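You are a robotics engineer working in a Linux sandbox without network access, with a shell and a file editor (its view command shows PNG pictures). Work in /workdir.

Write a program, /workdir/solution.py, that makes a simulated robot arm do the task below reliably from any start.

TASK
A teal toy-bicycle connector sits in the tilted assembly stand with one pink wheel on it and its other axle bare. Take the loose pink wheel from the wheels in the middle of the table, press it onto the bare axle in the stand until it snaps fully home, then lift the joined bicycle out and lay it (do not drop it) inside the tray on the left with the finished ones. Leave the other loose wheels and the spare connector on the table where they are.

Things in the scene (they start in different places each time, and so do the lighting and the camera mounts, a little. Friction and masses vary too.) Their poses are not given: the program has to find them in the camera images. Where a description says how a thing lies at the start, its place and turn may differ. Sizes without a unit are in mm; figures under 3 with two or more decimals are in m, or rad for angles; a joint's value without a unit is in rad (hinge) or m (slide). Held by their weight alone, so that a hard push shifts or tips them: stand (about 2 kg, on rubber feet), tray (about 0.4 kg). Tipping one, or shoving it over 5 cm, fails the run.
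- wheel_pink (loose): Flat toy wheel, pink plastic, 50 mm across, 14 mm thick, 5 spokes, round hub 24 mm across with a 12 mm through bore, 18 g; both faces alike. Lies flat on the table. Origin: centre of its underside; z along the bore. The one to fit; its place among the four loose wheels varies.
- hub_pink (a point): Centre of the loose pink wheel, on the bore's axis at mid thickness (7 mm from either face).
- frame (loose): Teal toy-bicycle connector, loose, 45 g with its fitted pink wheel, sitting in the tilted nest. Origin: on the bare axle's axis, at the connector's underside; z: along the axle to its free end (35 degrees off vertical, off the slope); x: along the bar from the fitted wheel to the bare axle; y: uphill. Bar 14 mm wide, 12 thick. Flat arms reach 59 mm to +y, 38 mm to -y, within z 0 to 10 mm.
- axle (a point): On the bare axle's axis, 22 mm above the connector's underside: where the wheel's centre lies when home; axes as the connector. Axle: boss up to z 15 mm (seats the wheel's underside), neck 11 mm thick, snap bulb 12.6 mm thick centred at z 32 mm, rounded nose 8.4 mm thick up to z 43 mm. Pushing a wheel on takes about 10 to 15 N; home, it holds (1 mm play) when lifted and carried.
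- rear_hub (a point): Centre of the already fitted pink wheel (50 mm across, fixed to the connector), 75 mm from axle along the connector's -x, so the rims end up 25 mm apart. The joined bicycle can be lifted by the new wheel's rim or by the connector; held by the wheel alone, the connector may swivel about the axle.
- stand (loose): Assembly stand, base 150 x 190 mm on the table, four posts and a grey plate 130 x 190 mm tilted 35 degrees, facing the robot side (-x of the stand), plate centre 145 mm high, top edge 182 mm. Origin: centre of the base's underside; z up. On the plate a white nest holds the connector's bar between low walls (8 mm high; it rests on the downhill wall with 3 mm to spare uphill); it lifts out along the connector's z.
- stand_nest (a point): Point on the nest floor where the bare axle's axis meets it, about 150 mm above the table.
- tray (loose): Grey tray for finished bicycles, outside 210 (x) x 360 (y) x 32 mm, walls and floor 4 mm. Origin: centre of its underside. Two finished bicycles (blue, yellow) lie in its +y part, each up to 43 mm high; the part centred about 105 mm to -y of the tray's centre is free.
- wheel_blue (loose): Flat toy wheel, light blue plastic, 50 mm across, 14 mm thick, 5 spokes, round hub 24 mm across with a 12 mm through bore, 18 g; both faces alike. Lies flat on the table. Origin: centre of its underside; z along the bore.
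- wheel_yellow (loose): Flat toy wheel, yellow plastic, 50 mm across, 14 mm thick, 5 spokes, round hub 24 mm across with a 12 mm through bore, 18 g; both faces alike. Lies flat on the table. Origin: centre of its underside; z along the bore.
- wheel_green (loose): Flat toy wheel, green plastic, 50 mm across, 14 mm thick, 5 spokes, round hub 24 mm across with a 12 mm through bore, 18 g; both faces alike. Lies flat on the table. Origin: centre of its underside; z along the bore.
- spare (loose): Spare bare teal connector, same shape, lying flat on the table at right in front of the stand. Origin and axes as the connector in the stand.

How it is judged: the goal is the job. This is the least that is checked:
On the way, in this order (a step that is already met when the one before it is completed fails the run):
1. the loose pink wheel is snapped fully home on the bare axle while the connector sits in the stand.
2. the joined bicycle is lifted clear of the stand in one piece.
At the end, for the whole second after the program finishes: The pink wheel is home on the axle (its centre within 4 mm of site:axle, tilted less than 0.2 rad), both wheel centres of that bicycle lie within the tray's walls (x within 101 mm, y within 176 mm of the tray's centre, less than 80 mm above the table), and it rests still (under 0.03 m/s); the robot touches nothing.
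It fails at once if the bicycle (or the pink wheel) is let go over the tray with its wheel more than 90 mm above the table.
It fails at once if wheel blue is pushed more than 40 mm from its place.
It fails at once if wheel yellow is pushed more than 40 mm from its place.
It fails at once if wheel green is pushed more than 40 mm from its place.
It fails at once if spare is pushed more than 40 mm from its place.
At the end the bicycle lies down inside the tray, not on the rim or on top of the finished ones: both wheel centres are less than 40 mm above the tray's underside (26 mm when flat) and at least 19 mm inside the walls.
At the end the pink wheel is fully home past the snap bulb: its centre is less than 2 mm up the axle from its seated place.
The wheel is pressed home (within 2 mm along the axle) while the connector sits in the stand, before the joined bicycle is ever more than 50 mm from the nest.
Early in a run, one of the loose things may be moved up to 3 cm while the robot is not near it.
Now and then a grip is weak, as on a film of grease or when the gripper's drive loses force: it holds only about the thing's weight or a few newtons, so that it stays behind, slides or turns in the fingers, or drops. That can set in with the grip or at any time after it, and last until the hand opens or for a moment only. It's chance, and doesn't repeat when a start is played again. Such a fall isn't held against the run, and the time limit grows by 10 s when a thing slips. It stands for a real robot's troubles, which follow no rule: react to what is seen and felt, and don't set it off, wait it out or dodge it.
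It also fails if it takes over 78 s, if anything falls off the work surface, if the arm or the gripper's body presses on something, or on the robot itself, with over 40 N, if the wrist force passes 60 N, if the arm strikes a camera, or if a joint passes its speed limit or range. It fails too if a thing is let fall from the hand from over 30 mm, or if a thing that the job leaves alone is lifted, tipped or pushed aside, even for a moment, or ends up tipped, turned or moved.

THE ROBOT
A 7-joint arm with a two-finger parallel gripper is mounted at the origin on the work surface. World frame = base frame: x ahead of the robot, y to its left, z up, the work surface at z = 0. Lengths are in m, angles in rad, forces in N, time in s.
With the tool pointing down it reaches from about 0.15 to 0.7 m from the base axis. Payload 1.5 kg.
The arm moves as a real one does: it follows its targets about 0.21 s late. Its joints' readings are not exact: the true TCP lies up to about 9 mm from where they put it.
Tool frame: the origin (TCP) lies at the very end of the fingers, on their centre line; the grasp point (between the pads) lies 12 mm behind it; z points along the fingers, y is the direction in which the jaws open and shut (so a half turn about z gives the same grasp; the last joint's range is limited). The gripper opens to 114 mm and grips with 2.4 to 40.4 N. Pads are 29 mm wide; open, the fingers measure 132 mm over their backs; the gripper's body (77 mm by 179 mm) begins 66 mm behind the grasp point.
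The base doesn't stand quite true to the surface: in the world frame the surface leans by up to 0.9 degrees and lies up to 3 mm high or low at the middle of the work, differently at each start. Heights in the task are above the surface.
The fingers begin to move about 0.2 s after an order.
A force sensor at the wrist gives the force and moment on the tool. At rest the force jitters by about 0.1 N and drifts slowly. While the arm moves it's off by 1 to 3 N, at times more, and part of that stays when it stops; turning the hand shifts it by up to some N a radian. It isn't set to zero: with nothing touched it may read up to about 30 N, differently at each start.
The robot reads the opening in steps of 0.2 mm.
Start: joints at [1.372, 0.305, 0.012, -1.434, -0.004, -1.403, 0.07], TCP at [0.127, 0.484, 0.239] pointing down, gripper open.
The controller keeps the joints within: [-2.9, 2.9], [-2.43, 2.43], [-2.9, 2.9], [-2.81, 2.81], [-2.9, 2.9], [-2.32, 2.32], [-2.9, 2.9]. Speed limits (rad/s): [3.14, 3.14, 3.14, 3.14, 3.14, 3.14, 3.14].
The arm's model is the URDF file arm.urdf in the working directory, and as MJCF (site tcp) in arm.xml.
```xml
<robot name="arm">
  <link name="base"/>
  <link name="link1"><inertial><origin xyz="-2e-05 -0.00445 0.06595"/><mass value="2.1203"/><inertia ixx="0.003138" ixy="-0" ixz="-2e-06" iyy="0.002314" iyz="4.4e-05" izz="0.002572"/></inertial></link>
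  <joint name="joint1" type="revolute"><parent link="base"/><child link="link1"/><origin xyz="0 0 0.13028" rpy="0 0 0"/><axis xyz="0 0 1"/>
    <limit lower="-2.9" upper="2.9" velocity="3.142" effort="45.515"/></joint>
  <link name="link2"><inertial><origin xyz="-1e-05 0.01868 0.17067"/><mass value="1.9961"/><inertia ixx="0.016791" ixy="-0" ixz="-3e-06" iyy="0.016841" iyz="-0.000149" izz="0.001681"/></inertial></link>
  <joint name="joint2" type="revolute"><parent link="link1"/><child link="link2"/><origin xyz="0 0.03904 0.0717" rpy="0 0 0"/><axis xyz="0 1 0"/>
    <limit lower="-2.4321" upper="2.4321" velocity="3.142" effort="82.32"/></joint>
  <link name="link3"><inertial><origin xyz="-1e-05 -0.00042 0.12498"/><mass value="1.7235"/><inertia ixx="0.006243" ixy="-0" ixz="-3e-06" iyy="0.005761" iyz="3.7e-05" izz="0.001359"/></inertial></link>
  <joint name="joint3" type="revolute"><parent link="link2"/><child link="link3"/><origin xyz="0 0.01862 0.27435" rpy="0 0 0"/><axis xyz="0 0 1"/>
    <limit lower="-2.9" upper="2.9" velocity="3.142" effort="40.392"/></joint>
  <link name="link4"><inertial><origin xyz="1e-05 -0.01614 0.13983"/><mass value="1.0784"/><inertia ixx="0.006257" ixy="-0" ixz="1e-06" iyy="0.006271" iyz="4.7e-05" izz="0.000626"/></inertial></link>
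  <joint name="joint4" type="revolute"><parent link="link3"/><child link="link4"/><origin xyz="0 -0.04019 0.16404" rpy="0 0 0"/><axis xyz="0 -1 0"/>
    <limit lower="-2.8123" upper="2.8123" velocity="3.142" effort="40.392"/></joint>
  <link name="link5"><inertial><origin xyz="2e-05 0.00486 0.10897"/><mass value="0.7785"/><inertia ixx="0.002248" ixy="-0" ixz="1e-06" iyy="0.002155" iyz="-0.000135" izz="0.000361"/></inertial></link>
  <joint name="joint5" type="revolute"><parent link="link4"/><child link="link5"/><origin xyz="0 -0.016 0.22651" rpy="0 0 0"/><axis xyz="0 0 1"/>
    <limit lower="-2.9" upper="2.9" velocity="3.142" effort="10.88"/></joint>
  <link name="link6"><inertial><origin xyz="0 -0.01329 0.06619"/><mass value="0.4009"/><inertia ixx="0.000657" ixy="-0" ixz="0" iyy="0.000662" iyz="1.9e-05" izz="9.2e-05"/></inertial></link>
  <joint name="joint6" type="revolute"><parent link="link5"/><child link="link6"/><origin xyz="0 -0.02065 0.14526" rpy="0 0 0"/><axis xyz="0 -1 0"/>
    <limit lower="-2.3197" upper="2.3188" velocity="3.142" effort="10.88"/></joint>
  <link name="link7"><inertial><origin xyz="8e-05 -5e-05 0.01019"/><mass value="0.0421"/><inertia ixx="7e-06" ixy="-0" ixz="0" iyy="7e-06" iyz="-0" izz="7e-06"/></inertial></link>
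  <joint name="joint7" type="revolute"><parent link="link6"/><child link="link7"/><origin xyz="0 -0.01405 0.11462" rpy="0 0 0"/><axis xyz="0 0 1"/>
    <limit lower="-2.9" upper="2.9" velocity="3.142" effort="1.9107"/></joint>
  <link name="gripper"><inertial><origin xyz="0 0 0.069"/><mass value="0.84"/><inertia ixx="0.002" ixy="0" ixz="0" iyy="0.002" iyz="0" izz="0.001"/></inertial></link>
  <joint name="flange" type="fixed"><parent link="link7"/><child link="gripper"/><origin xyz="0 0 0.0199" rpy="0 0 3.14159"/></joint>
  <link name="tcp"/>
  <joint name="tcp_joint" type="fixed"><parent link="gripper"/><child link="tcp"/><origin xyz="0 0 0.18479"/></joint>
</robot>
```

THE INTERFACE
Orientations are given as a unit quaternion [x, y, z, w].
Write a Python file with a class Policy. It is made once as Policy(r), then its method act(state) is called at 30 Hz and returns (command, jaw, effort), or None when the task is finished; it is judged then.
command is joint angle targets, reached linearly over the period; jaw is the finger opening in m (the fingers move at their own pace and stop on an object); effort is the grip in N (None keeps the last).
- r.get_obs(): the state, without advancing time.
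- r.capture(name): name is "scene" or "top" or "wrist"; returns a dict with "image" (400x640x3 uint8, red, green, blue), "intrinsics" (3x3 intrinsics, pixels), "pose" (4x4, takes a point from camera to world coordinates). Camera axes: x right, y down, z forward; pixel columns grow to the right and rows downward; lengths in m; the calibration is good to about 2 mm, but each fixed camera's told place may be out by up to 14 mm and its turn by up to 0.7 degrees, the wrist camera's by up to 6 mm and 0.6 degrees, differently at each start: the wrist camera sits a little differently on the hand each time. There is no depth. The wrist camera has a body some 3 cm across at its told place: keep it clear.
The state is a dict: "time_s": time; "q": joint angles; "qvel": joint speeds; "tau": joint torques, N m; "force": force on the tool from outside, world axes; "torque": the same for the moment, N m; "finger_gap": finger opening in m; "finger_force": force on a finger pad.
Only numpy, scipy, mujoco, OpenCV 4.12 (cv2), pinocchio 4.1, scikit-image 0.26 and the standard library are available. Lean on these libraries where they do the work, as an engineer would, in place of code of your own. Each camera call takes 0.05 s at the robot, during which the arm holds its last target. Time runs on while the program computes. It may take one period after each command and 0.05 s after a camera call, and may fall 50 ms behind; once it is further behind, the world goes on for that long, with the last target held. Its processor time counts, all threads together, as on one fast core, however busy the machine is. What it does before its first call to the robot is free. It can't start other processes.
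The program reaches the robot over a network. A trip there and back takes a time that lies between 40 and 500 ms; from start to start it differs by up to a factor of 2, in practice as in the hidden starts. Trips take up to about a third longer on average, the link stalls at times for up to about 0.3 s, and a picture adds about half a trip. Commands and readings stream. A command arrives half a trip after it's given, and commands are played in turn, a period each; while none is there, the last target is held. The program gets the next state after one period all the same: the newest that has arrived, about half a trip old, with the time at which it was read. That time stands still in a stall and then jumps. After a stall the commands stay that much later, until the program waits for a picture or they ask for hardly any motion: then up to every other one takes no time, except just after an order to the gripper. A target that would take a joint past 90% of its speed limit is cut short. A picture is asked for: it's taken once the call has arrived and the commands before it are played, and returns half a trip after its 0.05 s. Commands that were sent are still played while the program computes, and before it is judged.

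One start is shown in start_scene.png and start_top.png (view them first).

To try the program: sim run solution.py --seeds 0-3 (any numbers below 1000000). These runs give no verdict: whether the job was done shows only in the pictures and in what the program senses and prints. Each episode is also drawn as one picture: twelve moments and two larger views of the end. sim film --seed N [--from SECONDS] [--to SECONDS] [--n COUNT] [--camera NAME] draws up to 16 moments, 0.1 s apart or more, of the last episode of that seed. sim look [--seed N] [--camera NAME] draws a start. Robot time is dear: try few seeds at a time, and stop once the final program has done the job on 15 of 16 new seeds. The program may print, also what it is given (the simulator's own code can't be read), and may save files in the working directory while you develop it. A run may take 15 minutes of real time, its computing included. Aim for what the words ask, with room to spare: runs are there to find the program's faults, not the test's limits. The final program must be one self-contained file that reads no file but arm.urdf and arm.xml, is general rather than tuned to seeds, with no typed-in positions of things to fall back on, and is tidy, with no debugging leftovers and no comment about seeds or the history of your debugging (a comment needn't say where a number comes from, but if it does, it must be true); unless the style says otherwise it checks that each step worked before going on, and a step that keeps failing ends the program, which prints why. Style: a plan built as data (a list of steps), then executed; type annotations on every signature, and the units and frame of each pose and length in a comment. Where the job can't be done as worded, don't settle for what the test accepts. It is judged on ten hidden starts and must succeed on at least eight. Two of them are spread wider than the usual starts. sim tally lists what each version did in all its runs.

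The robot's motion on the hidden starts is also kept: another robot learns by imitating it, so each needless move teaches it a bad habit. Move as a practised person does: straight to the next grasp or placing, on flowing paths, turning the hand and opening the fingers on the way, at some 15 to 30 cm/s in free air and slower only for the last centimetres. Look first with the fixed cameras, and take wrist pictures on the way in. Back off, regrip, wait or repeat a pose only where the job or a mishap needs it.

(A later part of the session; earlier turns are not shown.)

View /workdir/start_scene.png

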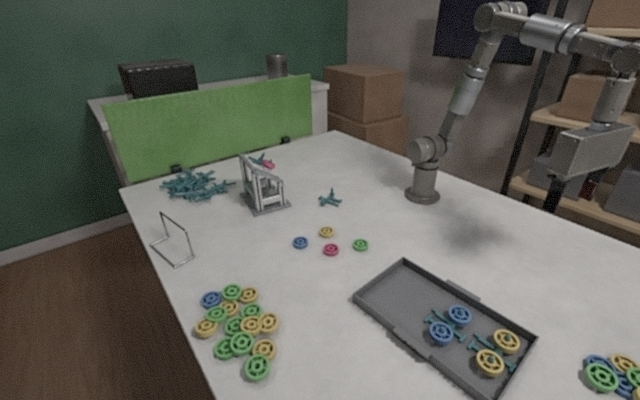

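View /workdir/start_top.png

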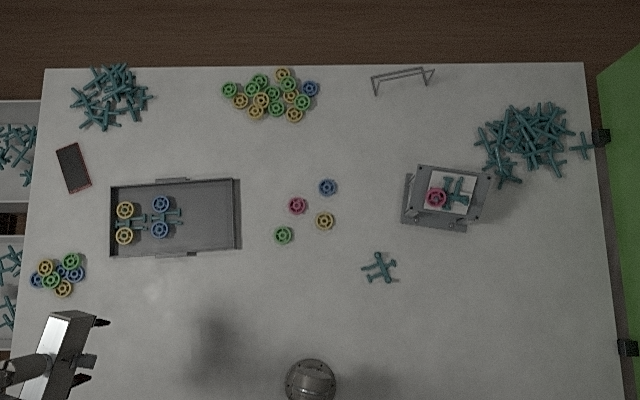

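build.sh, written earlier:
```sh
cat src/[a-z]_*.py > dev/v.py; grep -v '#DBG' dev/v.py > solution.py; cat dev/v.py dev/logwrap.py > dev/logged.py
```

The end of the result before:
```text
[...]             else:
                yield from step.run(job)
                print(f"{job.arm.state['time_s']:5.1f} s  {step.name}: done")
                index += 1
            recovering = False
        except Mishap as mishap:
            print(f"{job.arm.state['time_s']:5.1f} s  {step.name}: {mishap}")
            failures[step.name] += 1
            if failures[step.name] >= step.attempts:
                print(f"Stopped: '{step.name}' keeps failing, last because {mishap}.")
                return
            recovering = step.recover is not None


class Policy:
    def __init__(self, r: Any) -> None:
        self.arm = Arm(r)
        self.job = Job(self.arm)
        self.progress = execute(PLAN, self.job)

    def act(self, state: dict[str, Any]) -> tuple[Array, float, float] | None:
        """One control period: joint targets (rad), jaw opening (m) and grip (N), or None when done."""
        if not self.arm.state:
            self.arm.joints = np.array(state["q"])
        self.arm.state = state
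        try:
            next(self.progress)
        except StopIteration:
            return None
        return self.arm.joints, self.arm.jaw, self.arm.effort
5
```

```bash
cd /workdir; cat > dev/t9.py <<'E'
from show import *
import v
fs=v.fit_shape;last=[]
def spy(*a,**k): r=fs(*a,**k);last.append(r.support);return r
v.fit_shape=spy
seen=set();ims=[]
for f in sorted(glob.glob('data/run_*')):
    if f.split('pkl')[1] in seen:continue
    seen.add(f.split('pkl')[1]);L,P,X=load(f);o=[]
    for c in P[1:3]:
        T=c['pose']@np.linalg.inv(X['told']);M=v.calibrate_wrist(Picture(c['image'],c['intrinsics'],c['pose'],T),c['st']['finger_gap']);o+=[round(last[-1],2),None if M is None else (M-X['told'])[:3,3]*1e3]
    print(f[9:],*o);ims.append(P[1])
sheet(ims)
L,P,X=load('data/run_063523_.pkl39');c=P[-2];T=c['pose']@np.linalg.inv(X['told']);p=Picture(c['image'],c['intrinsics'],T@X['mount'],T)
j=Job(Arm(None));j.arm.state=c['st'];h=j.hand_mask(p,True);pts=np.vstack([q for _,q,s in HALF_BICYCLE.probes if s])
print([(a,round(is_clear(h,p.project(apply(T@j.held@shift(z=-SEAT_Z)@turn('Z',-np.radians(a)),pts))).mean(),2)) for a in range(-60,130,15)])
E
python dev/t9.py
```

View /tmp/a.png

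```text
060813_.pkl125 1.0 [2.  3.8 2.2] 0.96 [2.  3.7 2. ]
061433_.pkl642 1.0 [-0.6 -0.4  3.6] 0.97 [-0.6 -0.4  3.6]
061434_.pkl944 1.0 [ 4.  -1.3  0.2] 0.95 [ 3.8 -1.3  0.3]
061436_.pkl421 1.0 [-1.5 -0.2 -3.6] 0.99 [-1.4 -0.3 -3.6]
061912_.pkl240 1.0 [-4.5 -1.8 -1.6] 1.0 [-4.6 -1.7 -1.6]
061915_.pkl320 1.0 [-0.1  1.   2.5] 0.99 [0.1 1.  2.4]
061919_.pkl724 1.0 [-0.2 -2.   5.5] 0.97 [-0.1 -2.   5.3]
062118_.pkl91 1.0 [1.1 1.6 2.3] 0.93 [1.  1.5 2.2]
062229_.pkl336 1.0 [-0.5 -2.8  2.5] 0.97 [-0.6 -2.7  2.3]
062315_.pkl39 1.0 [ 3.   3.6 -1.6] 0.7 [ 2.7  3.4 -0.7]
062933_.pkl684 1.0 [-2.3  0.3  4.8] 0.96 [-2.3  0.3  4.7]
062940_.pkl705 1.0 [ 4.4 -2.2 -1. ] 0.95 [ 4.4 -2.2 -1. ]
063140_.pkl224 1.0 [-0.4 -3.6  3.6] 1.0 [-0.4 -3.5  3.4]
063326_.pkl319 1.0 [ 2.1 -1.6  2. ] 0.95 [ 2.1 -1.6  1.9]
[(-60, np.float64(0.34)), (-45, np.float64(0.24)), (-30, np.float64(0.18)), (-15, np.float64(0.08)), (0, np.float64(0.05)), (15, np.float64(0.18)), (30, np.float64(0.29)), (45, np.float64(0.32)), (60, np.float64(0.53)), (75, np.float64(0.66)), (90, np.float64(0.76)), (105, np.float64(0.79)), (120, np.float64(0.87))]
```

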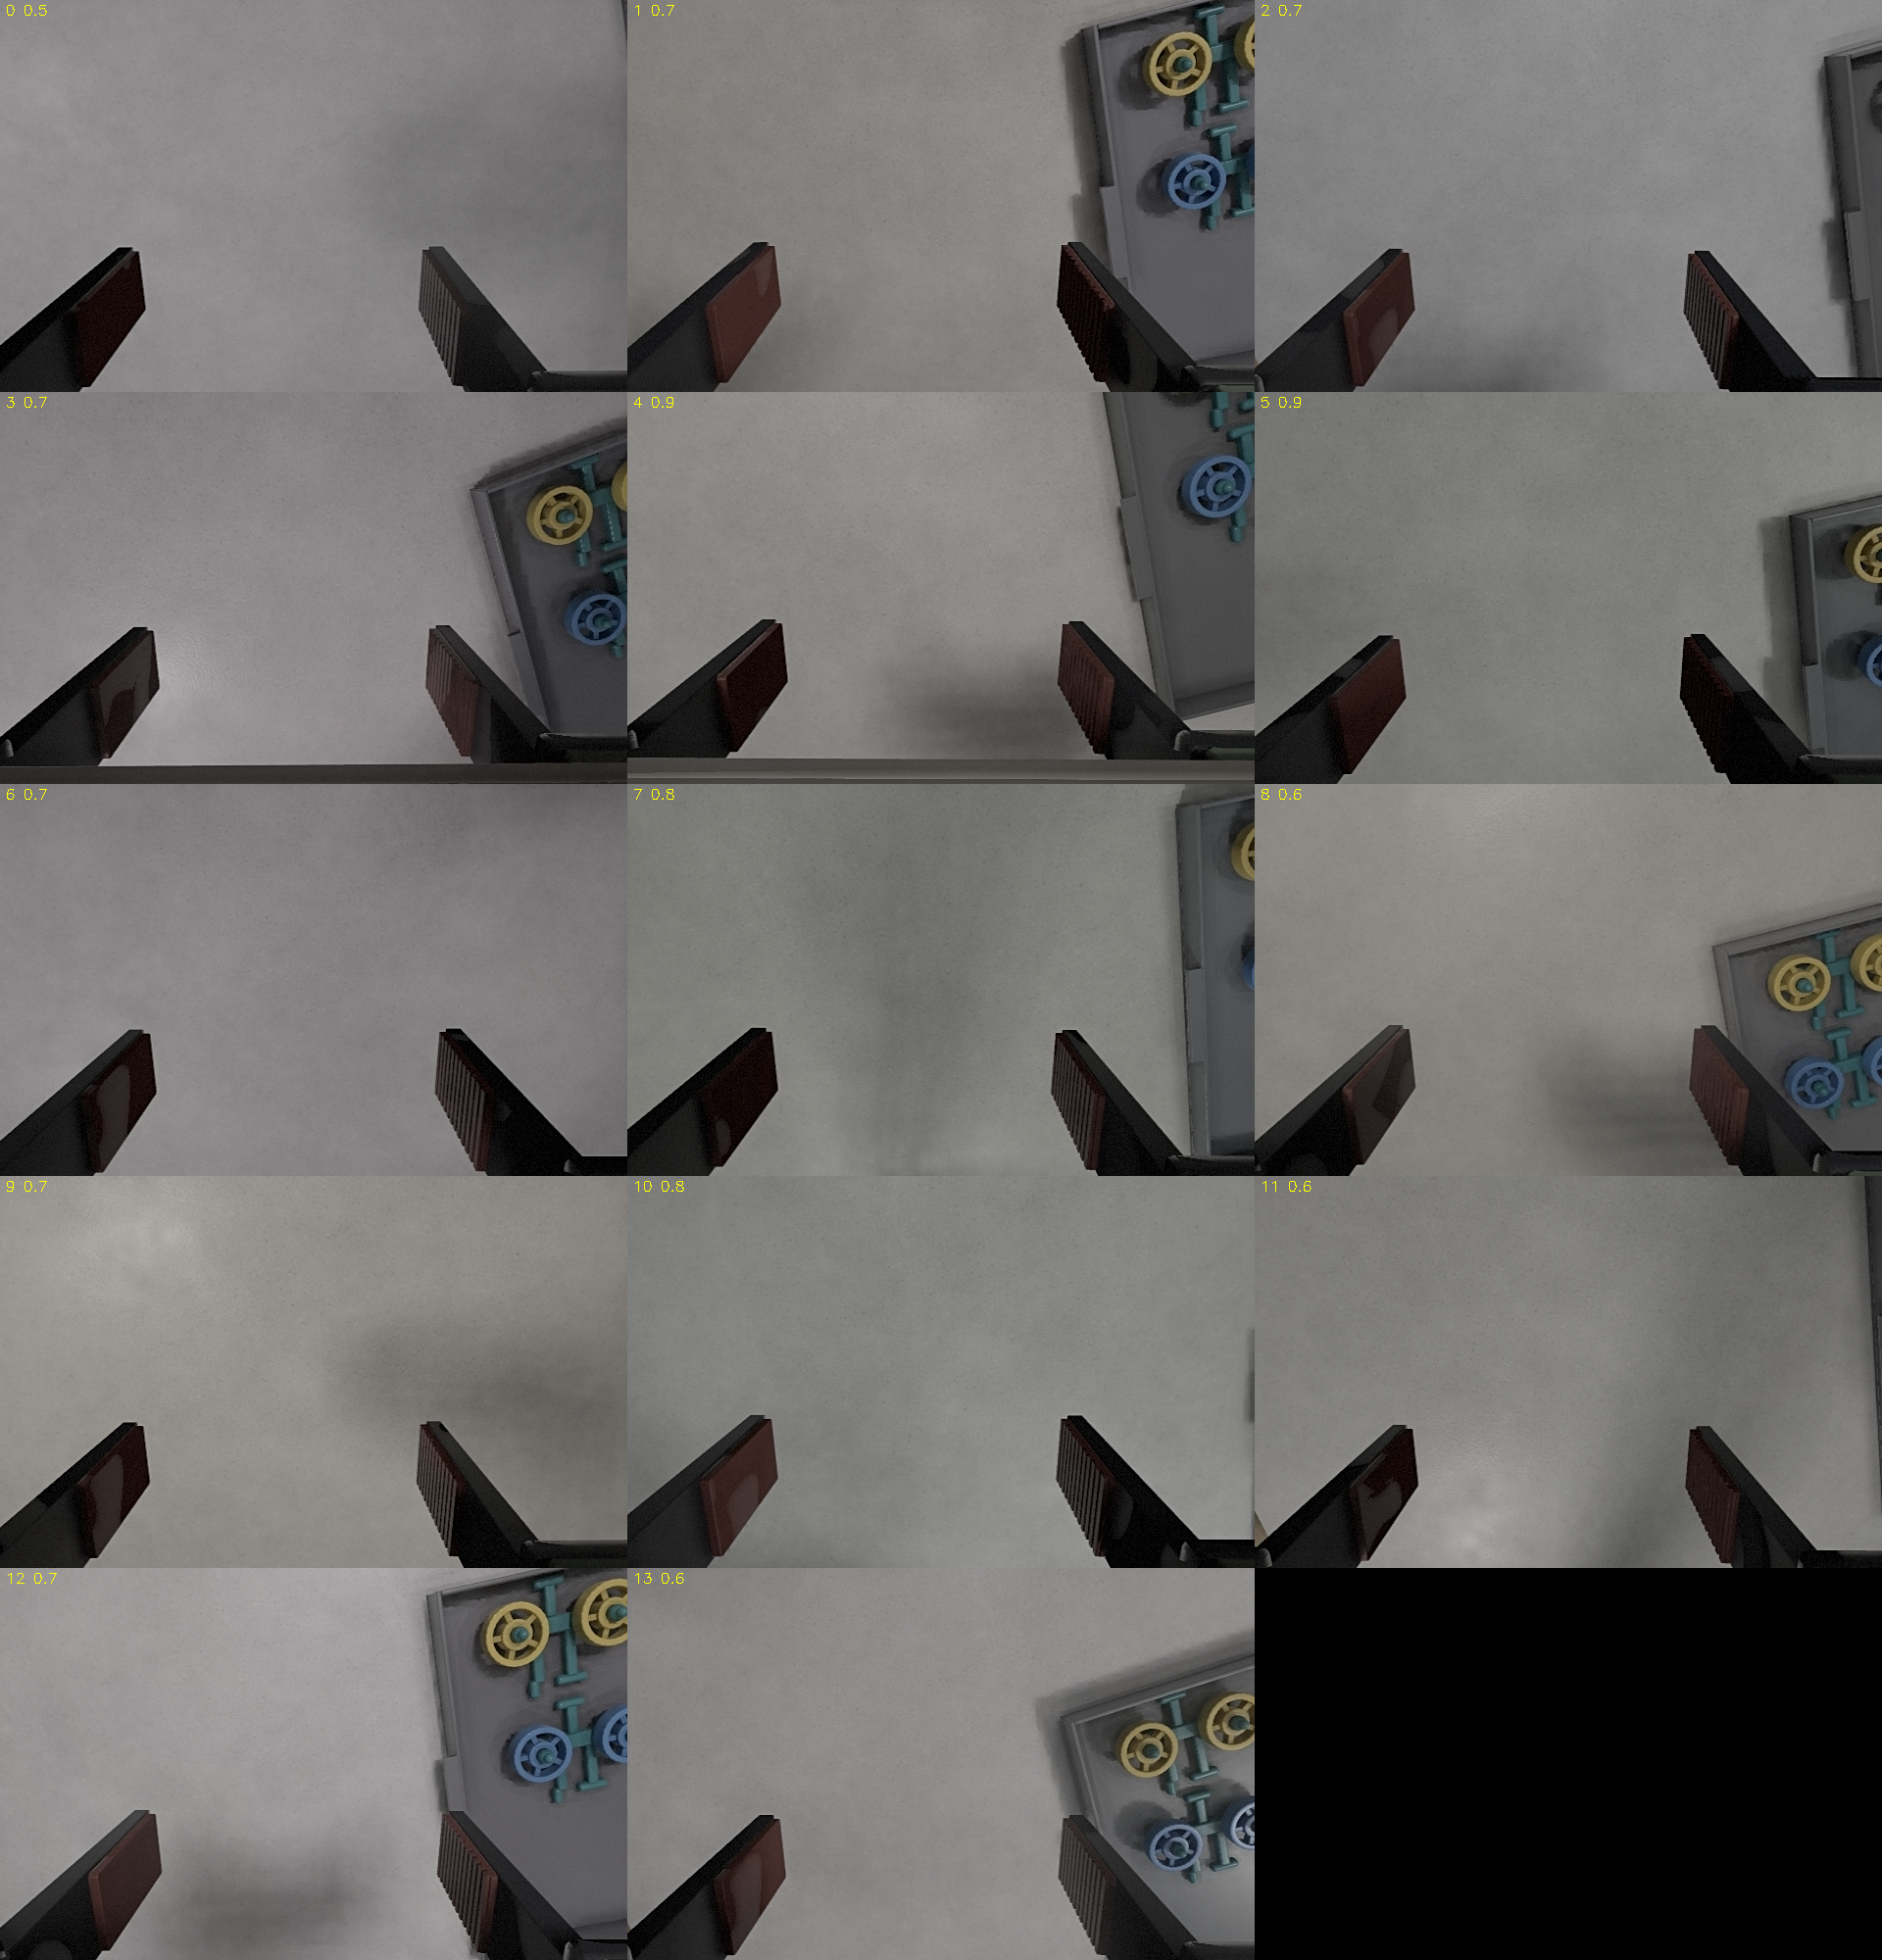

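```bash
cd /workdir; PYTHONPATH=dev python - <<'E'
from ed import *
sub(A,"dataclass, field, replace","dataclass, replace")
sub(A,"BAR_LENGTH = 90 * MM\n","BAR_LENGTH = 90 * MM                 # along the connector's x\n")
sub(A,"STAND_TILT = np.radians(35)\n","STAND_TILT = np.radians(35)          # of the axle from the vertical\n")
sub(A,"TRAY_HEIGHT = 32 * MM\n","TRAY_HEIGHT = 32 * MM                # tray frame: top of the walls\n")
between(C,"def calibrate_wrist","    shape = fingertip",'''def fit_fingertips(picture: Picture, gap: float) -> Fit:
    """Where a wrist picture shows the tool (world) to be, from its fingertips at an opening (m)."""
''')
between(C,"    fit = fit_shape(picture, shape, guess, [4","\n\n\ndef find_tray","    return fit_shape(picture, shape, guess, [4 * MM] * 3 + [0.003] * 3, reaches=(3, 2, 2))")
between(D,"                slowing = tick","                return True",'''                if brake:
                    ticks = tick - 1 + np.cumsum(np.linspace(0.9, 0.1, 7))
                    for last in route.poses(np.interp(ticks, np.arange(len(stations)), stations)):
                        yield from self.step_to(last)
''')
sub(D,'''up to speed (m/s); leave and arrive are a length (m)
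        at either end''','''up to speed (m/s); leave and arrive are a
        length (m) at either end''')
sub(D,"        self.told_mount = np.eye(4)          # wrist camera in the tool frame, as reported\n        self.mount = np.eye(4)               # the same, as calibrated\n",
"""        self.told_mount: Array | None = None  # tool frame: the wrist camera, as reported
        self.mount: Array | None = None      # tool frame: the wrist camera, as calibrated
        self.mount_support = 0.0             # how well that calibration fitted (see Fit)
""")
between(D,"    def look(",None,'''    def look(self, camera: str) -> Picture:
        """Take a picture.  A wrist picture gets the calibrated camera pose; the first one must be
        taken with the arm at rest."""
        shot = self.robot.capture(camera)
        self.state = self.robot.get_obs()
        if camera != "wrist":
            return Picture(shot["image"], shot["intrinsics"], shot["pose"])
        if self.told_mount is None:
            self.told_mount = self.mount = relative(self.tool, shot["pose"])
        tool = shot["pose"] @ np.linalg.inv(self.told_mount)
        return Picture(shot["image"], shot["intrinsics"], tool @ self.mount, tool)

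    def calibrate(self, picture: Picture) -> Picture:
        """Find the wrist camera's true place on the hand from a picture of the open fingers,
        unless it is already well known; returns the picture with that place."""
        if self.mount_support < 0.85:
            fit = fit_fingertips(replace(picture, pose=picture.tool @ self.told_mount), self.gap)
            if fit.support > self.mount_support:
                self.mount = relative(fit.pose, picture.tool @ self.told_mount)
                self.mount_support = fit.support
        return replace(picture, pose=picture.tool @ self.mount)


''')
E
cat > src/e_job.py <<'E'
# ------------------------------------------------------------------------------------ the job

JAW_ROOM = 16 * MM                   # the jaws open this much wider than what they grip
GRIP_DEPTH = 4 * MM                  # the fingertips pass a wheel's mid plane by this
LOOK_HEIGHT = 0.10                   # m from a wheel to the fingertips for a picture of it
CARRY_HEIGHT = 0.16                  # m from the table to the fingertips on reaching the tray
AIM_Z = 60 * MM                      # connector frame: the wheel's centre for the last look
PRESS_SPEED = 0.024                  # m/s
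SEAT_FORCE = 16.0                    # N: more than the snap takes
PRESS_LIMIT = 30.0                   # N
TOUCH_GAP = 8 * MM                   # above the tray's floor, from where it is felt for
TOUCH_SPEED = 0.010                  # m/s
TOUCH_FORCE = 3.0                    # N
LIGHT_GRIP = 5.0                     # N: holds the bicycle, but yields when it meets the floor
MAX_TURN = 0.4                       # rad that a wheel may turn in the fingers and still be fitted
MAX_TWIST = 1.85                     # rad from the arm's bearing to the hand's x axis at the stand
RESTING_ROLLS = np.array([0, 148, -148])     # degrees about its bar at which a bicycle can lie
NOMINAL_HOLD = shift(z=-GRIP_DEPTH) @ FLIP   # tool frame: a wheel gripped as planned
# Tool frame (m): how far in x and y the fingers reach when open round a wheel.
FINGER_SWEEP = np.array([15 * MM, WHEEL_RADIUS + JAW_ROOM / 2 + 9 * MM])
NO_POINTS = np.zeros((0, 3))


class Job:
    """What is known about the scene, and the steps and recoveries that use it."""

    def __init__(self, arm: Arm) -> None:
        self.arm = arm
        self.table = 0.0                      # world z (m) of the table
        self.wheel = np.eye(4)                # world: the wheel to be picked up next
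        self.clutter = NO_POINTS              # world (m): points of other things round it
        self.free_spot = np.zeros(3)          # world (m): where the loose wheel lay on the table
        self.connector = np.eye(4)            # world: the connector as it sits in the stand
        self.tray = np.eye(4)                 # world
        self.top_corrected = False            # whether the top camera's offset has been taken out
        self.width = 2 * WHEEL_RADIUS         # m: of what is, or is to be, between the fingers
        self.held = NOMINAL_HOLD              # tool frame: the wheel in the fingers
        self.swivel = np.eye(4)               # wheel frame: the connector hanging from that wheel
        self.overturned: Array | None = None  # tool frame: the connector, if held upside down

    # -- steps

    def survey(self) -> Motion:
        """Find the things with the top camera, and calibrate the wrist camera on the fingertips."""
        arm = self.arm
        yield from arm.wait(lambda: np.abs(arm.state["qvel"]).max() < 0.05, 1.0)
        top = arm.look("top")
        connector = find_connector(top)
        if connector is None:
            raise Mishap("the top camera does not see the connector in the stand")
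        self.connector = connector
        loose = self.sightings(top, joined=False)
        if not loose:
            raise Mishap("the top camera does not see a loose pink wheel")
        self.wheel, self.clutter = loose[0], find_clutter(top, loose[0])
        left_half = shift(REACH / 2, REACH / 2)  # world: middle of the work area's left half
        self.tray, contrast = find_tray(top, left_half, REACH / 2, np.arange(-36, 37, 4), 6 * MM)
        if contrast < 0.08:
            raise Mishap("the top camera does not see the tray")
        arm.calibrate(arm.look("wrist"))

    def pick_wheel(self) -> Motion:
        """Go over the loose wheel, look at it and grip its rim."""
        picture = yield from self.look_at_wheel()
        self.see_loose_wheel(picture)
        threaded = self.on_axle(self.wheel) is not None
        clutter = NO_POINTS if threaded else find_clutter(picture, self.wheel, self.hand_mask(picture))
        yield from self.grip_rim(self.wheel, clutter, heading(self.arm.target[:3, 0]))

    def line_up(self) -> Motion:
        """Carry the wheel to the stand and hold it in line with the axle, just off its nose."""
        arm = self.arm
        if self.on_axle(arm.target @ self.held) is not None:
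            return
        view = self.tool_on_axle(SEAT_Z + LOOK_HEIGHT, x=-20 * MM)
        route = self.route_away(view, 15 * MM, (0.15, 0.95))
        if (yield from arm.follow(route, until=self.lost_grip, brake=True)):
            raise Mishap("the wheel slipped out of the fingers")
        self.aim(search=True)
        corner = self.tool_on_axle(AIM_Z + 20 * MM)[:3, 3]
        route = Route.through(arm.target, [corner], self.tool_on_axle(AIM_Z), (0, 0.85))
        yield from arm.follow(route, speed=0.15, until=self.lost_grip)
        self.aim(search=False)

    def press(self) -> Motion:
        """Push the wheel down the axle until it stands on the boss under more than the snap's force."""
        arm = self.arm
        rest, axis = arm.state["force"], self.connector[:3, 2]

        def push() -> float:
            """Force (N) on the tool along the axle."""
            return float((arm.state["force"] - rest) @ axis)

        def above_seat(tool: Array) -> float:
            """How far (m) up the axle from its seat a tool pose (world) holds the wheel."""
            return float(relative(self.connector, tool @ self.held)[2, 3] - SEAT_Z)

        def seated() -> bool:
            slack = 2.5 * MM if push() > PRESS_LIMIT - 4 else 0.0
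            return push() > SEAT_FORCE and -6 * MM < above_seat(arm.tool) < slack

        def ended() -> bool:
            on_nose = above_seat(arm.tool) > NOSE_Z - SEAT_Z + 2 * MM
            blocked = push() > (6.0 if on_nose else PRESS_LIMIT)
            sliding = above_seat(arm.tool) < -6 * MM
            return seated() or blocked or sliding or self.lost_grip()

        # The arm gives under load, so it is sent some millimetres beyond the seat.
        corner = self.tool_on_axle(SEAT_Z + above_seat(arm.target) - 4 * MM)[:3, 3]
        stroke = Route.through(arm.target, [corner] * 2, self.tool_on_axle(SEAT_Z - 5 * MM), (0, 0.2))
        if not (yield from arm.follow(stroke, PRESS_SPEED, until=ended)):
            lean_on = Route.through(arm.target, [], self.tool_on_axle(SEAT_Z - 14 * MM))
            yield from arm.follow(lean_on, speed=0.005, until=ended)
        felt = f"{push():.0f} N with the hand {above_seat(arm.tool) / MM:+.1f} mm from the seat"
        print("  pressed",felt)  #DBG
        if not seated() or self.lost_grip():
            yield from arm.ease_off()
            raise Mishap(f"the wheel did not seat ({felt})")
        if distance(self.held, NOMINAL_HOLD) > 6 * MM:  # it slid on the way: too poor a hold to lift by
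            yield from self.regrip_on_axle(SEAT_Z)

    def carry(self) -> Motion:
        """Lift the bicycle out, bring it up to the tray, and see how it hangs and where the tray is."""
        arm = self.arm
        short = apply(self.tray, (WHEELBASE / 2, -TRAY_HALF[1] - 35 * MM, 0))  # world: just short of it
        view = hand_down((*short[:2], self.table + CARRY_HEIGHT), heading(self.tray[:3, 1]))
        route = self.route_away(view, 25 * MM, (0.2, 0.85))
        if (yield from arm.follow(route, leave=(18 * MM, 0.1), until=self.lost_grip, brake=True)):
            raise Mishap("the bicycle slipped out of the fingers")
        picture = arm.look("wrist")
        if self.overturned is None and not (self.see_held_wheel(picture) and self.see_swivel(picture)):
            raise Mishap("the bicycle is not seen in the fingers")
        self.see_tray(picture)

    def lay(self) -> Motion:
        """Lower the bicycle, bar across the tray, until it stands on the floor, and let go."""
        arm = self.arm
        goal, sag = self.laying_pose()
        near = shift(z=TOUCH_GAP) @ goal
        end = near[:3, 3]
        if sag[2] > 25 * MM:  # the far end meets the floor first; swing the bicycle flat about it
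            arm.effort = LIGHT_GRIP
            corners = [end + sag + (0, 0, 0.05), end + sag, end + sag, end + sag * (0, 0, 0.9)]
            turning, arrive = (0, 0.35), (1.3 * np.linalg.norm(sag), 0.08)
        else:
            corners = [end + (0, 0, up) for up in (0.085, 0.04, 0.04)]
            turning, arrive = (0, 0.6), (0, CRUISE)
        rest = airborne = arm.state["force"][2]

        def disturbed() -> bool:
            return self.lost_grip() or arm.state["force"][2] > rest + 10

        def landed() -> bool:
            nonlocal airborne
            if arm.tool[2, 3] > near[2, 3] + MM:
                airborne = arm.state["force"][2]
            return arm.state["force"][2] > airborne + TOUCH_FORCE or disturbed()

        route = Route.through(arm.target, corners, near, turning)
        if not (yield from arm.follow(route, arrive=arrive, until=disturbed)):
            arm.effort = LIGHT_GRIP
            feel = Route.through(arm.target, [], shift(z=-14 * MM) @ goal)
            yield from arm.follow(feel, TOUCH_SPEED, until=landed)
        print("  landed",(arm.tool[2,3]-goal[2,3])*1e3,arm.state["force"][2]-airborne,sag*1e3)  #DBG
        if distance(arm.tool, goal) > 17 * MM:
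            problem = "slipped out of the fingers" if self.lost_grip() else "met something on the way down"
            yield from arm.ease_off()
            raise Mishap(f"the bicycle {problem}")
        arm.jaw = self.width + JAW_ROOM
        yield from arm.ease_off()
        yield from self.release()

    def confirm(self) -> Motion:
        """Raise the hand and see that the whole bicycle lies in the tray."""
        arm = self.arm
        if arm.target[2, 3] < self.table + LOOK_HEIGHT:
            route = Route.through(arm.target, [], arm.target @ shift(z=-LOOK_HEIGHT))
            yield from arm.follow(route, leave=(10 * MM, 0.1))
        found = self.see_bicycle(arm.look("wrist"))
        if found is None:
            raise Mishap("the bicycle is not seen where it was laid")
        if not self.in_tray(found):
            raise Mishap("the bicycle does not lie flat inside the tray")

    # -- recoveries; each returns the name of the step to go on with

    def recover_wheel(self) -> Motion:
        """Get the loose wheel back into a good grip."""
        if (yield from self.take_stock()):
            picture = self.arm.look("wrist")
            if self.see_held_wheel(picture):
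                z = self.on_axle(picture.tool @ self.held)
                if z is not None:
                    yield from self.regrip_on_axle(z)
                    return "press"
                if lean(self.held @ FLIP) <= MAX_TURN:
                    return "line up"
            yield from self.put_down(self.free_spot)
        yield from self.search(joined=False)
        return "pick wheel"

    def recover_bicycle(self) -> Motion:
        """Get the bicycle back into a good grip, unless it already lies in the tray."""
        if (yield from self.take_stock()):
            if self.overturned is not None and not self.lost_grip():
                return "carry"
            picture = self.arm.look("wrist")
            if self.see_held_wheel(picture):
                if self.see_swivel(picture):
                    return "carry"
                if lean(self.held @ FLIP) <= MAX_TURN:  # the wheel came off the axle
                    return "line up"
            yield from self.put_down(apply(self.tray, TRAY_FREE + (0, 0, TRAY_WALL)))
        yield from self.search(joined=True)
        picture = yield from self.look_at_wheel()
        found = self.see_bicycle(picture)
        if found is None:
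            raise Mishap("the bicycle does not lie so that it can be gripped")
        if self.in_tray(found):
            return "confirm"
        if lean(found) > np.pi / 2:
            yield from self.grip_bar_ends(found)
        else:
            wheel = found @ shift(z=SEAT_Z)
            clutter = find_clutter(picture, wheel, self.bicycle_mask(picture, found))
            across_bar = found[:3, 1] * np.sign(found[:3, 1] @ self.tray[:3, 1])
            yield from self.grip_rim(wheel, clutter, heading(across_bar))
        return "carry"

    # -- parts of steps and recoveries

    def look_at_wheel(self) -> Motion:
        """Bring the open hand over the wheel to be picked up; returns a wrist picture."""
        arm = self.arm
        self.width, self.overturned = 2 * WHEEL_RADIUS, None
        arm.jaw = self.width + JAW_ROOM
        grasp, _ = self.choose_grasp(self.wheel, self.clutter, heading(self.wheel_on_axle(0)[:3, 0]))
        yield from arm.follow(self.route_to_look(grasp @ shift(z=-LOOK_HEIGHT)))
        picture = arm.calibrate(arm.look("wrist"))
        if arm.mount_support < 0.5:
            raise Mishap("the wrist camera does not see the fingertips")
        return picture

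    def grip_rim(self, wheel: Array, clutter: Array, yaw: float) -> Motion:
        """Take a wheel (pose, world) by its rim; clutter and yaw are as for choose_grasp."""
        grasp, room = self.choose_grasp(wheel, clutter, yaw)
        if room < MM:
            raise Mishap("there is no room for the hand round the wheel")
        yield from self.close_in(grasp)

    def grip_bar_ends(self, bicycle: Array) -> Motion:
        """Take a bicycle that lies on its wheels (connector pose, world) by the ends of its bar."""
        arm = self.arm
        grasps = bicycle @ shift(-WHEELBASE / 2, 0, 11 * MM) @ spins(np.array([90, -90]))
        bearing, yaw = heading(bicycle[:3, 3]), heading(arm.target[:3, 0])
        usable = [grasp for grasp in grasps if abs(heading(grasp[:3, 0]) - bearing) < 2.5
                  and self.stand_clearance(apply(grasp, HAND_BODY)).min() > 5 * MM]
        if not usable or lean(bicycle @ FLIP) > 0.8:
            raise Mishap("there is no room for the hand at the overturned bicycle")
        grasp = min(usable, key=lambda pose: abs(heading(pose[:3, 0]) - yaw))
        self.width, self.overturned = BAR_LENGTH, relative(grasp, bicycle)
        arm.jaw = self.width + JAW_ROOM
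        yield from self.close_in(grasp)

    def close_in(self, grasp: Array) -> Motion:
        """Come down along the fingers to a tool pose (world) and grip there."""
        arm = self.arm
        rest = arm.state["force"]
        corners = [apply(grasp, (0, 0, -back)) for back in (0.055, 0.025, 0.025)]
        blocked = yield from arm.follow(
            Route.through(arm.target, corners, grasp, (0, 0.65)), arrive=(12 * MM, 0.06),
            until=lambda: (rest - arm.state["force"]) @ grasp[:3, 2] > 10)
        if blocked:
            yield from arm.ease_off()
            raise Mishap("the fingers met something on the way down")
        yield from self.grip()

    def grip(self) -> Motion:
        """Close the fingers; a grip that feels weak is taken once more."""
        arm = self.arm
        self.held = NOMINAL_HOLD

        def closed() -> bool:
            firm = arm.gap < self.width + 3 * MM and arm.state["finger_force"] > GRIP / 3
            return firm or arm.gap < self.width - 6 * MM

        for last_try in (False, True):
            arm.jaw, arm.effort = 0.0, GRIP
            if (yield from arm.wait(closed, 1.5)) or last_try:
                break
            yield from self.release()
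        if self.lost_grip():
            raise Mishap(f"the fingers closed to {arm.gap / MM:.0f} mm, not {self.width / MM:.0f}")

    def release(self) -> Motion:
        """Open the fingers and wait until they are clear of what they held."""
        arm = self.arm
        arm.jaw = self.width + JAW_ROOM
        if not (yield from arm.wait(lambda: arm.gap > self.width + 4 * MM, 2.5)):
            raise Mishap("the fingers did not open")

    def regrip_on_axle(self, z: float) -> Motion:
        """Take a fresh grip on the wheel, which is threaded on the axle at connector z (m)."""
        yield from self.release()
        self.held = NOMINAL_HOLD
        yield from self.arm.follow(Route.through(self.arm.target, [], self.tool_on_axle(z)), speed=0.08)
        yield from self.grip()

    def take_stock(self) -> Motion:
        """Let the arm and the fingers come to rest; returns whether the fingers hold anything."""
        arm = self.arm
        if arm.jaw > 0:
            return False
        yield from arm.wait(lambda: arm.gap < 3 * MM or (
            arm.state["finger_force"] > 0.1 and distance(arm.tool, arm.target) < 2 * MM), 1.5)
        return arm.gap >= 3 * MM

    def put_down(self, place: Array) -> Motion:
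        """Lower whatever is in the fingers to just above a place (world, m) and let go."""
        arm = self.arm
        goal = hand_down(place + (0, 0, 22 * MM), heading(arm.target[:3, 0]))
        yield from arm.follow(self.route_to_look(goal @ shift(z=-LOOK_HEIGHT)))
        arm.effort = LIGHT_GRIP
        yield from arm.follow(Route.through(arm.target, [], goal), speed=0.08)
        yield from self.release()
        yield from arm.follow(Route.through(arm.target, [], goal @ shift(z=-LOOK_HEIGHT)))

    def search(self, joined: bool) -> Motion:
        """Find the loose wheel again, or the bicycle if joined, with whichever camera sees it."""
        arm = self.arm
        arm.jaw, arm.effort = 2 * WHEEL_RADIUS + JAW_ROOM, GRIP
        for arm_in_the_way in (False, True):
            if arm_in_the_way:
                bearing = heading(arm.target[:3, 3])
                drawn_in = apply(turn("Z", bearing), (0.28, 0, 0.3))  # world (m): up, near the base
                yield from arm.follow(self.route_to_look(hand_down(drawn_in, bearing + 1.0)))
            for camera in ("wrist", "top", "scene"):
                picture = arm.look(camera)
                seen = self.sightings(picture, joined)
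                if seen:
                    self.wheel = seen[0]
                    self.clutter = NO_POINTS if joined else find_clutter(picture, self.wheel)
                    return
        raise Mishap(f"no camera sees the {'bicycle' if joined else 'loose wheel'}")

    # -- what is felt and seen

    def lost_grip(self) -> bool:
        return abs(self.arm.gap - self.width) > 6 * MM

    def hand_mask(self, picture: Picture, with_wheel: bool = False) -> Array:
        """Pixels of a wrist picture that the hand, and the held wheel, cover."""
        bodies = finger_blocks(self.arm.gap) + [apply(self.held, disc(0, 26.5, (-7, 7)))] * with_wheel
        mask = picture.cover(apply(picture.tool, body) for body in bodies)
        mask[-28:] = 1  # the fingers' rail
        return mask

    def bicycle_mask(self, picture: Picture, bicycle: Array) -> Array:
        """Pixels of a wrist picture on or near the hand and a bicycle (connector pose, world)."""
        mask = self.hand_mask(picture) | picture.cover(apply(bicycle, part) for _, part in BICYCLE.solids)
        return cv2.dilate(mask, np.ones((11, 11), np.uint8))

    def sightings(self, picture: Picture, joined: bool) -> list[Array]:
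        """Rough poses (world) of the pink wheels in a picture, on the stand's plate or on the
        table; until the bicycle is joined, the connector's own wheel is left out."""
        hidden = None if picture.tool is None else self.hand_mask(picture)
        level = shift(z=self.table + (SEAT_Z if joined else WHEEL_HALF))
        plate = self.connector @ shift(z=SEAT_Z)
        to_hub = apply(self.connector, REAR_HUB) - picture.pose[:3, 3]
        poses = []
        for centre in find_wheels(picture, level, hidden):
            ray = centre - picture.pose[:3, 3]
            if not joined and np.linalg.norm(np.cross(ray, to_hub)) < 38 * MM * np.linalg.norm(ray):
                continue
            x, y, _ = apply(np.linalg.inv(plate), picture.on_plane(picture.project(centre), plate))
            if abs(x + WHEELBASE / 2) < 0.10 and abs(y) < 0.08:
                poses.append(self.wheel_on_axle(SEAT_Z, x, y))
            elif centre[0] > 0 and 0.18 < np.hypot(*centre[:2]) < REACH:
                poses.append(pose_of(centre))
        return poses

    def see_loose_wheel(self, picture: Picture) -> None:
        """Measure the loose wheel's pose, and by it the table's height and the top camera's offset."""
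        seen, hidden = self.sightings(picture, joined=False), self.hand_mask(picture)
        if not seen:
            raise Mishap("the wrist camera does not see the loose wheel")
        guess = min(seen, key=lambda pose: distance(pose, self.wheel))
        fit = fit_shape(picture, WHEEL, guess, [0.01] * 3 + [0.02, 0.02, 1e-4], (12, 8, 5, 3, 2), hidden)
        if fit.support < 0.6:  # it may lean on something
            fit = fit_shape(picture, WHEEL, guess, [0.02] * 3 + [0.4, 0.4, 1e-4],
                            (16, 16, 12, 8, 5, 3, 3, 2), hidden)
        print('  loose',round(fit.support,2),fit.pose[:3,3]*1e3,(fit.pose-self.wheel)[:3,3]*1e3,round(np.degrees(lean(fit.pose)),1),self.arm.mount_support)  #DBG
        if fit.support < 0.6:
            raise Mishap("the loose wheel does not lie so that it can be gripped")
        expected, self.wheel, centre = self.wheel[:3, 3], fit.pose, fit.pose[:3, 3]
        if lean(fit.pose) < 0.05 and abs(centre[2] - WHEEL_HALF) < 15 * MM:
            self.wheel, self.free_spot = pose_of(centre), centre - (0, 0, WHEEL_HALF)
            self.table = self.free_spot[2]
            if not self.top_corrected:
                offset = pose_of(centre - expected)
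                self.connector, self.tray = offset @ self.connector, offset @ self.tray
        self.top_corrected = True

    def see_held_wheel(self, picture: Picture) -> bool:
        """Measure where the wheel sits in the fingers; returns whether it is there."""
        hidden, spread = self.hand_mask(picture), [3 * MM, MM, 3 * MM, 0.01, 0.05, 1e-4]
        fit = fit_shape(picture, WHEEL, picture.tool @ self.held, spread, (5, 3, 2), hidden)
        if fit.support < 0.8:  # it may have slid or turned between the pads
            slid = [shift(x * MM, 0, z * MM) for x in range(-16, 17, 2) for z in range(-36, 7, 2)]
            poses = (np.array(slid)[:, None] @ spins(np.arange(-75, 76, 15), "Y")).reshape(-1, 4, 4)
            guess = best_match(picture, WHEEL, picture.tool @ poses @ FLIP, hidden).pose
            spread = [5 * MM, MM, 5 * MM, 0.01, 0.2, 1e-4]
            moved = fit_shape(picture, WHEEL, guess, spread, (8, 8, 5, 3, 2), hidden)
            fit = moved if moved.support > fit.support + 0.15 else fit
        print('  held',round(fit.support,2),relative(picture.tool,fit.pose)[:3,3]*1e3,round(np.degrees(lean(relative(picture.tool,fit.pose)@FLIP)),1))  #DBG
        if fit.support < 0.55:
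            return False
        self.held = relative(picture.tool, fit.pose)
        return True

    def aim(self, search: bool) -> None:
        """Measure the held wheel and the connector in one wrist picture, so that the errors of
        camera and joints cancel; search says that the connector's place is only roughly known."""
        picture = self.arm.look("wrist")
        if self.lost_grip() or not self.see_held_wheel(picture):
            raise Mishap("the wheel is no longer in the fingers")
        if lean(self.held @ FLIP) > MAX_TURN:
            raise Mishap("the wheel has turned in the fingers")
        hidden = self.hand_mask(picture, with_wheel=True)
        if search:
            guess = find_connector(picture, hidden)
            spread, reaches = [0.01] * 3 + [0.02, 0.02, 0.1], (10, 8, 5, 3, 2)
        else:
            guess, spread, reaches = self.connector, [3 * MM] * 3 + [0.01] * 3, (6, 3, 2)
        fit = None if guess is None else fit_shape(picture, HALF_BICYCLE, guess, spread, reaches, hidden)
        if fit is None or fit.support < 0.55:
            raise Mishap("the connector is not seen in the stand")
        print('  conn',round(fit.support,2),relative(self.connector,fit.pose)[:3,3]*1e3)  #DBG
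        self.connector = fit.pose

    def see_swivel(self, picture: Picture) -> bool:
        """Measure how the connector hangs from the held wheel; returns whether it is there."""
        wheel = picture.tool @ self.held
        match = best_match(picture, HALF_BICYCLE, wheel @ shift(z=-SEAT_Z) @ spins(np.arange(0, 360, 2)),
                           self.hand_mask(picture, with_wheel=True))
        self.swivel = relative(wheel, match.pose)
        nose = picture.project(apply(match.pose, [[(0, 0, z * MM) for z in (34, 36, 38)]]))
        print("  swivel",round(np.degrees(heading((self.held@self.swivel)[:3,0]))),round(match.support,2),picture.sample("teal", nose).mean())  #DBG
        return match.support > 0.2 or picture.sample("teal", nose).mean() > 8

    def see_tray(self, picture: Picture) -> None:
        """Measure the tray's pose past the carried bicycle."""
        hidden = self.bicycle_mask(picture, picture.tool @ self.hanging())
        guess = shift(z=self.table - self.tray[2, 3]) @ self.tray
        tray, contrast = find_tray(picture, guess, 66 * MM, np.arange(-9, 10, 1.5), 3 * MM, hidden)
        if contrast < 0.025:
            raise Mishap("the wrist camera does not see the tray")
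        self.tray = refine_tray(picture, tray, hidden)
        print("  tray",self.tray[:3,3]*1e3,relative(guess,tray)[:3,3]*1e3,relative(tray,self.tray)[:3,3]*1e3,round(contrast,3))  #DBG

    def see_bicycle(self, picture: Picture) -> Array | None:
        """Pose (world) of the joined bicycle's connector in a wrist picture, either way up."""
        hidden, wheels = self.hand_mask(picture), self.sightings(picture, joined=True)
        if not wheels:
            return None
        best = Fit(np.eye(4), 0.0)
        for roll in spins(RESTING_ROLLS, "X"):
            about = np.concatenate([spins(np.arange(0, 360, 4)) @ roll @ shift(x, 0, -SEAT_Z)
                                    for x in (0, WHEELBASE)])
            poses = np.concatenate([wheel @ about for wheel in wheels])
            guess = best_match(picture, BICYCLE, poses, hidden).pose
            fit = fit_shape(picture, BICYCLE, guess, [0.015] * 3 + [0.15] * 3, (12, 8, 5, 3, 2, 2), hidden)
            print("  bike",round(fit.support,2),round(np.degrees(lean(fit.pose))))  #DBG
            best = max(best, fit, key=lambda option: option.support)
            if best.support > 0.72:
                break
        return best.pose if best.support > 0.58 else None

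    # -- where things are and where the hand can go

    def on_axle(self, wheel: Array) -> float | None:
        """Connector z (m) of a wheel's pose (world), if that wheel is threaded on the bare axle."""
        x, y, z = relative(self.connector, wheel)[:3, 3]
        return z if np.hypot(x, y) < 4 * MM and z < NOSE_Z + 2 * MM else None

    def in_tray(self, bicycle: Array) -> bool:
        """Whether a connector pose (world) has both wheels down on the tray's floor."""
        hubs = apply(relative(self.tray, bicycle), [(0, 0, SEAT_Z), REAR_HUB])  # tray frame (m)
        inside = (np.abs(hubs[:, :2]) < TRAY_HALF - TRAY_WALL - 22 * MM).all()
        flat = hubs[:, 2].max() < TRAY_WALL + SEAT_Z + 12 * MM and np.ptp(hubs[:, 2]) < 7 * MM
        return bool(inside and flat)

    def hanging(self) -> Array:
        """Pose (tool frame) of the carried bicycle's connector."""
        return self.held @ self.swivel if self.overturned is None else self.overturned

    def wheel_on_axle(self, z: float, x: float = 0.0, y: float = 0.0) -> Array:
        """Pose (world) for the held wheel at (x, y, z) (m) in the connector frame.

        As far as the last joint allows, the jaws go across the bar and the camera over it: the
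        connector swings downhill once it is lifted, and so comes to hang along the jaws' travel.
        """
        twist = heading(-self.connector[:3, 0]) - heading(self.connector[:3, 3])
        return self.connector @ shift(x, y, z) @ turn("Z", np.pi - max(0.0, twist - MAX_TWIST))

    def tool_on_axle(self, z: float, x: float = 0.0) -> Array:
        """Tool pose (world) that puts the held wheel at (x, 0, z) (m) in the connector frame."""
        return self.wheel_on_axle(z, x) @ np.linalg.inv(self.held)

    def laying_pose(self) -> tuple[Array, Array]:
        """Tool pose (world) that lays the bicycle flat on the tray's free floor, bar across the
        tray; and the way (world, m) from where its far end hangs there to where it will lie."""
        start = self.arm.target
        flat, bottom = self.overturned, NOSE_Z  # the connector (tool frame) and its lowest own z (m)
        if flat is None:
            flat, bottom = pose_of(self.held[:3, 3]) @ FLIP @ self.swivel, 0.0
        twist = (heading(self.tray[:3, 0]) - heading((start @ flat)[:3, 0]) + np.pi / 2) % np.pi - np.pi / 2
        goal = hand_down((0, 0, 0), heading(start[:3, 0]) + twist)
        goal[:3, 3] = apply(self.tray, TRAY_FREE + (0, 0, TRAY_WALL)) \
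            - apply(goal @ flat, BICYCLE_MIDDLE + (0, 0, bottom))
        far_end = REAR_HUB - (WHEEL_RADIUS, 0, WHEEL_HALF)  # connector frame
        return goal, apply(goal @ flat, far_end) - apply(goal @ self.hanging(), far_end)

    def stand_clearance(self, points: Array) -> Array:
        """Distance (m) of world points from the stand and what is in it; zero inside."""
        base = pose_of(apply(self.connector, STAND_MIDDLE)) @ turn("Z", heading(self.connector[:3, 1]))
        beside = np.abs(apply(np.linalg.inv(base), points)[..., :2]) - STAND_HALF
        above = np.maximum((points - self.connector[:3, 3]) @ self.connector[:3, 2] - NOSE_Z,
                           points[..., 2] - self.connector[2, 3] - STAND_TOP)
        return np.sqrt((beside.clip(0) ** 2).sum(axis=-1) + above.clip(0) ** 2)

    def route_clearance(self, route: Route) -> float:
        """The hand's least distance (m) from the stand along a route."""
        swept = apply_each(route.poses(np.arange(0, len(route.positions), 4)), HAND)
        return float(self.stand_clearance(swept).min())

    def choose_grasp(self, wheel: Array, clutter: Array, yaw: float) -> tuple[Array, float]:
        """Tool pose (world) on the rim of a wheel (world) that keeps the fingers from clutter
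        (world, m) and the hand from the stand, near a preferred yaw (rad); and the room left (m)."""
        yaws = np.degrees(yaw) + np.arange(-180, 180, 5)
        yaws = yaws[(np.abs(yaws - np.degrees(heading(wheel[:3, 3]))) < 145) & (np.abs(yaws) < 170)]
        grasps = wheel @ spins(yaws - np.degrees(heading(wheel[:3, 0]))) @ np.linalg.inv(NOMINAL_HOLD)
        obstacles = np.vstack([clutter, apply(self.tray, TRAY_RIM[:, 0])])
        outside = np.abs(apply_each(np.linalg.inv(grasps), obstacles)[..., :2]) - FINGER_SWEEP
        fingers = np.linalg.norm(outside.clip(0), axis=-1).min(axis=1)
        on_stand = wheel[2, 3] > self.table + NEST_HEIGHT / 2
        stand = self.stand_clearance(apply_each(grasps, HAND_BODY if on_stand else HAND)).min(axis=1)
        tight = (1 - fingers / (14 * MM)).clip(0) ** 2 + (1 - stand / (45 * MM)).clip(0) ** 2
        best = np.argmin(12 * tight + np.abs(np.radians(yaws) - yaw))
        print('  grasp',round(np.degrees(yaw)),round(yaws[best]),round(fingers[best]*1e3),round(stand[best]*1e3))  #DBG
        return grasps[best], float(min(fingers[best], stand[best]))

    def route_away(self, goal: Array, straight: float, turning: tuple[float, float]) -> Route:
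        """Route that backs straight (m) out along the fingers and sweeps on to a goal (world) in
        the lowest arc that clears the stand."""
        start = self.arm.target
        out = apply(start, (0, 0, -straight))
        at_ends = self.stand_clearance(apply_each(np.array([start, goal]), HAND)).min()
        for arc in (0.10, 0.14, 0.18, 0.23, 0.28, 0.34):  # m back along the fingers
            route = Route.through(start, [out, out, apply(start, (0, 0, -arc))], goal, turning)
            if self.route_clearance(route) >= min(30 * MM, 0.8 * at_ends):
                break
        return route

    def route_to_look(self, goal: Array) -> Route:
        """Route to a tool pose (world) in free air: direct if that is clear, else in an arc."""
        start = self.arm.target
        direct = Route.through(start, [], goal, (0, 0.95))
        if start[2, 3] > self.table + 0.07 and self.route_clearance(direct) > 15 * MM:
            return direct
        return self.route_away(goal, 20 * MM, (0.2, 0.95))


E
PYTHONPATH=dev python - <<'E'
from ed import *
sub(A,"TRAY_HALF =","""STAND_HALF = np.array([75, 95]) * MM     # half the size of the stand's base
STAND_MIDDLE = np.array([-37.5, 15, 0]) * MM         # connector frame: over the base's centre
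STAND_TOP = 50 * MM                  # nothing on the stand is higher above the connector's origin
TRAY_HALF =""")
sub(B,"# Tool frame (m): points over the hand's","""# Tray frame (m): points along the outer top edges, each with the edge's outward direction.
TRAY_RIM = np.array([[(*np.where(outward[:2], outward[:2], along) * TRAY_HALF, TRAY_HEIGHT), outward]
                     for outward in circle(4).round() for along in np.linspace(-0.97, 0.97, 30)])

# Tool frame (m): points over the hand's""")
between(C,"    rim = np.array([(np.where","    best, best_score = around","")
sub(C,'''    for yaw in yaws:
        points, outward = (rim @ turn("Z", yaw)[:2, :2].T).transpose(1, 0, 2)''','''    for turned in spins(degrees):
        points, outward = (TRAY_RIM @ turned[:2, :3].T).transpose(1, 0, 2)''')
sub(C,'shift(x, y) @ turn("Z", yaw), score','shift(x, y) @ turned, score')
sub(C,"best_score / len(rim)","best_score / len(TRAY_RIM)")
sub(C,"span: float, yaws: Array,","span: float, degrees: Array,")
sub(C,'''trying yaws (rad)
    from that pose on a grid of cells (m); also the outline's contrast (log brightness)."""''','''trying turns
    (degrees) from that pose on a grid of cells (m); also the outline's contrast (log brightness)."""''')
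sub(C,'''def find_wheels(picture: Picture, colour: str, plane''','''def find_wheels(picture: Picture, plane''')
sub(C,'''of the patches of a colour that could be one or two wheels lying in the
    xy plane of a pose (world), the fullest first."""
    mask = colour_mask(picture, colour, hidden)''','''of the pink patches that could be one or two wheels lying in the xy
    plane of a pose (world), the fullest first."""
    mask = colour_mask(picture, "pink", hidden)''')
sub(C,'find_wheels(picture, "pink", level','find_wheels(picture, level')
sub(C,'''hidden: Array | None) -> Array:
    low''','''hidden: Array | None) -> Array:
    """Mask of the pixels that have a colour in HUES and are not hidden."""
    low''')
sub(B,"def wheel_shape(colour: str, x","def wheel_shape(x")
sub(B,'"""A wheel centred','"""A pink wheel centred')
s=open(B).read().replace('[(colour, disc','[("pink", disc').replace('[(colour, rim, True), (colour, beside','[("pink", rim, True), ("pink", beside').replace('wheel_shape("pink", ','wheel_shape(').replace('wheel_shape("pink")','wheel_shape()');open(B,'w').write(s)
E
sh build.sh; awk 'length>110{print FILENAME": "FNR}' solution.py; python - <<'E'
import ast
s=open('solution.py').read();t=ast.parse(s)
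names=[n.id for n in ast.walk(t) if isinstance(n,ast.Name) and isinstance(n.ctx,ast.Load)]+[n.attr for n in ast.walk(t) if isinstance(n,ast.Attribute)]
for n in ast.walk(t):
    if isinstance(n,ast.FunctionDef):
        if n.returns is None or any(a.annotation is None and a.arg not in('self','cls') for a in n.args.args):print('unannotated',n.name)
        if n.name not in names:print('unused',n.name)
    if isinstance(n,(ast.Import,ast.ImportFrom)):
        for a in n.names:
            if (a.asname or a.name) not in names:print('unused import',a.name)
for n in t.body:
    if isinstance(n,ast.Assign) and n.targets[0].id not in names:print('unused',n.targets[0].id)
E
sed -i 's/np.radians(np.arange(-36,37,4))/np.arange(-36,37,4)/' dev/t3.py; python dev/t3.py | grep -v grasp; sed -n '1,/--- motion/p' solution.py
```

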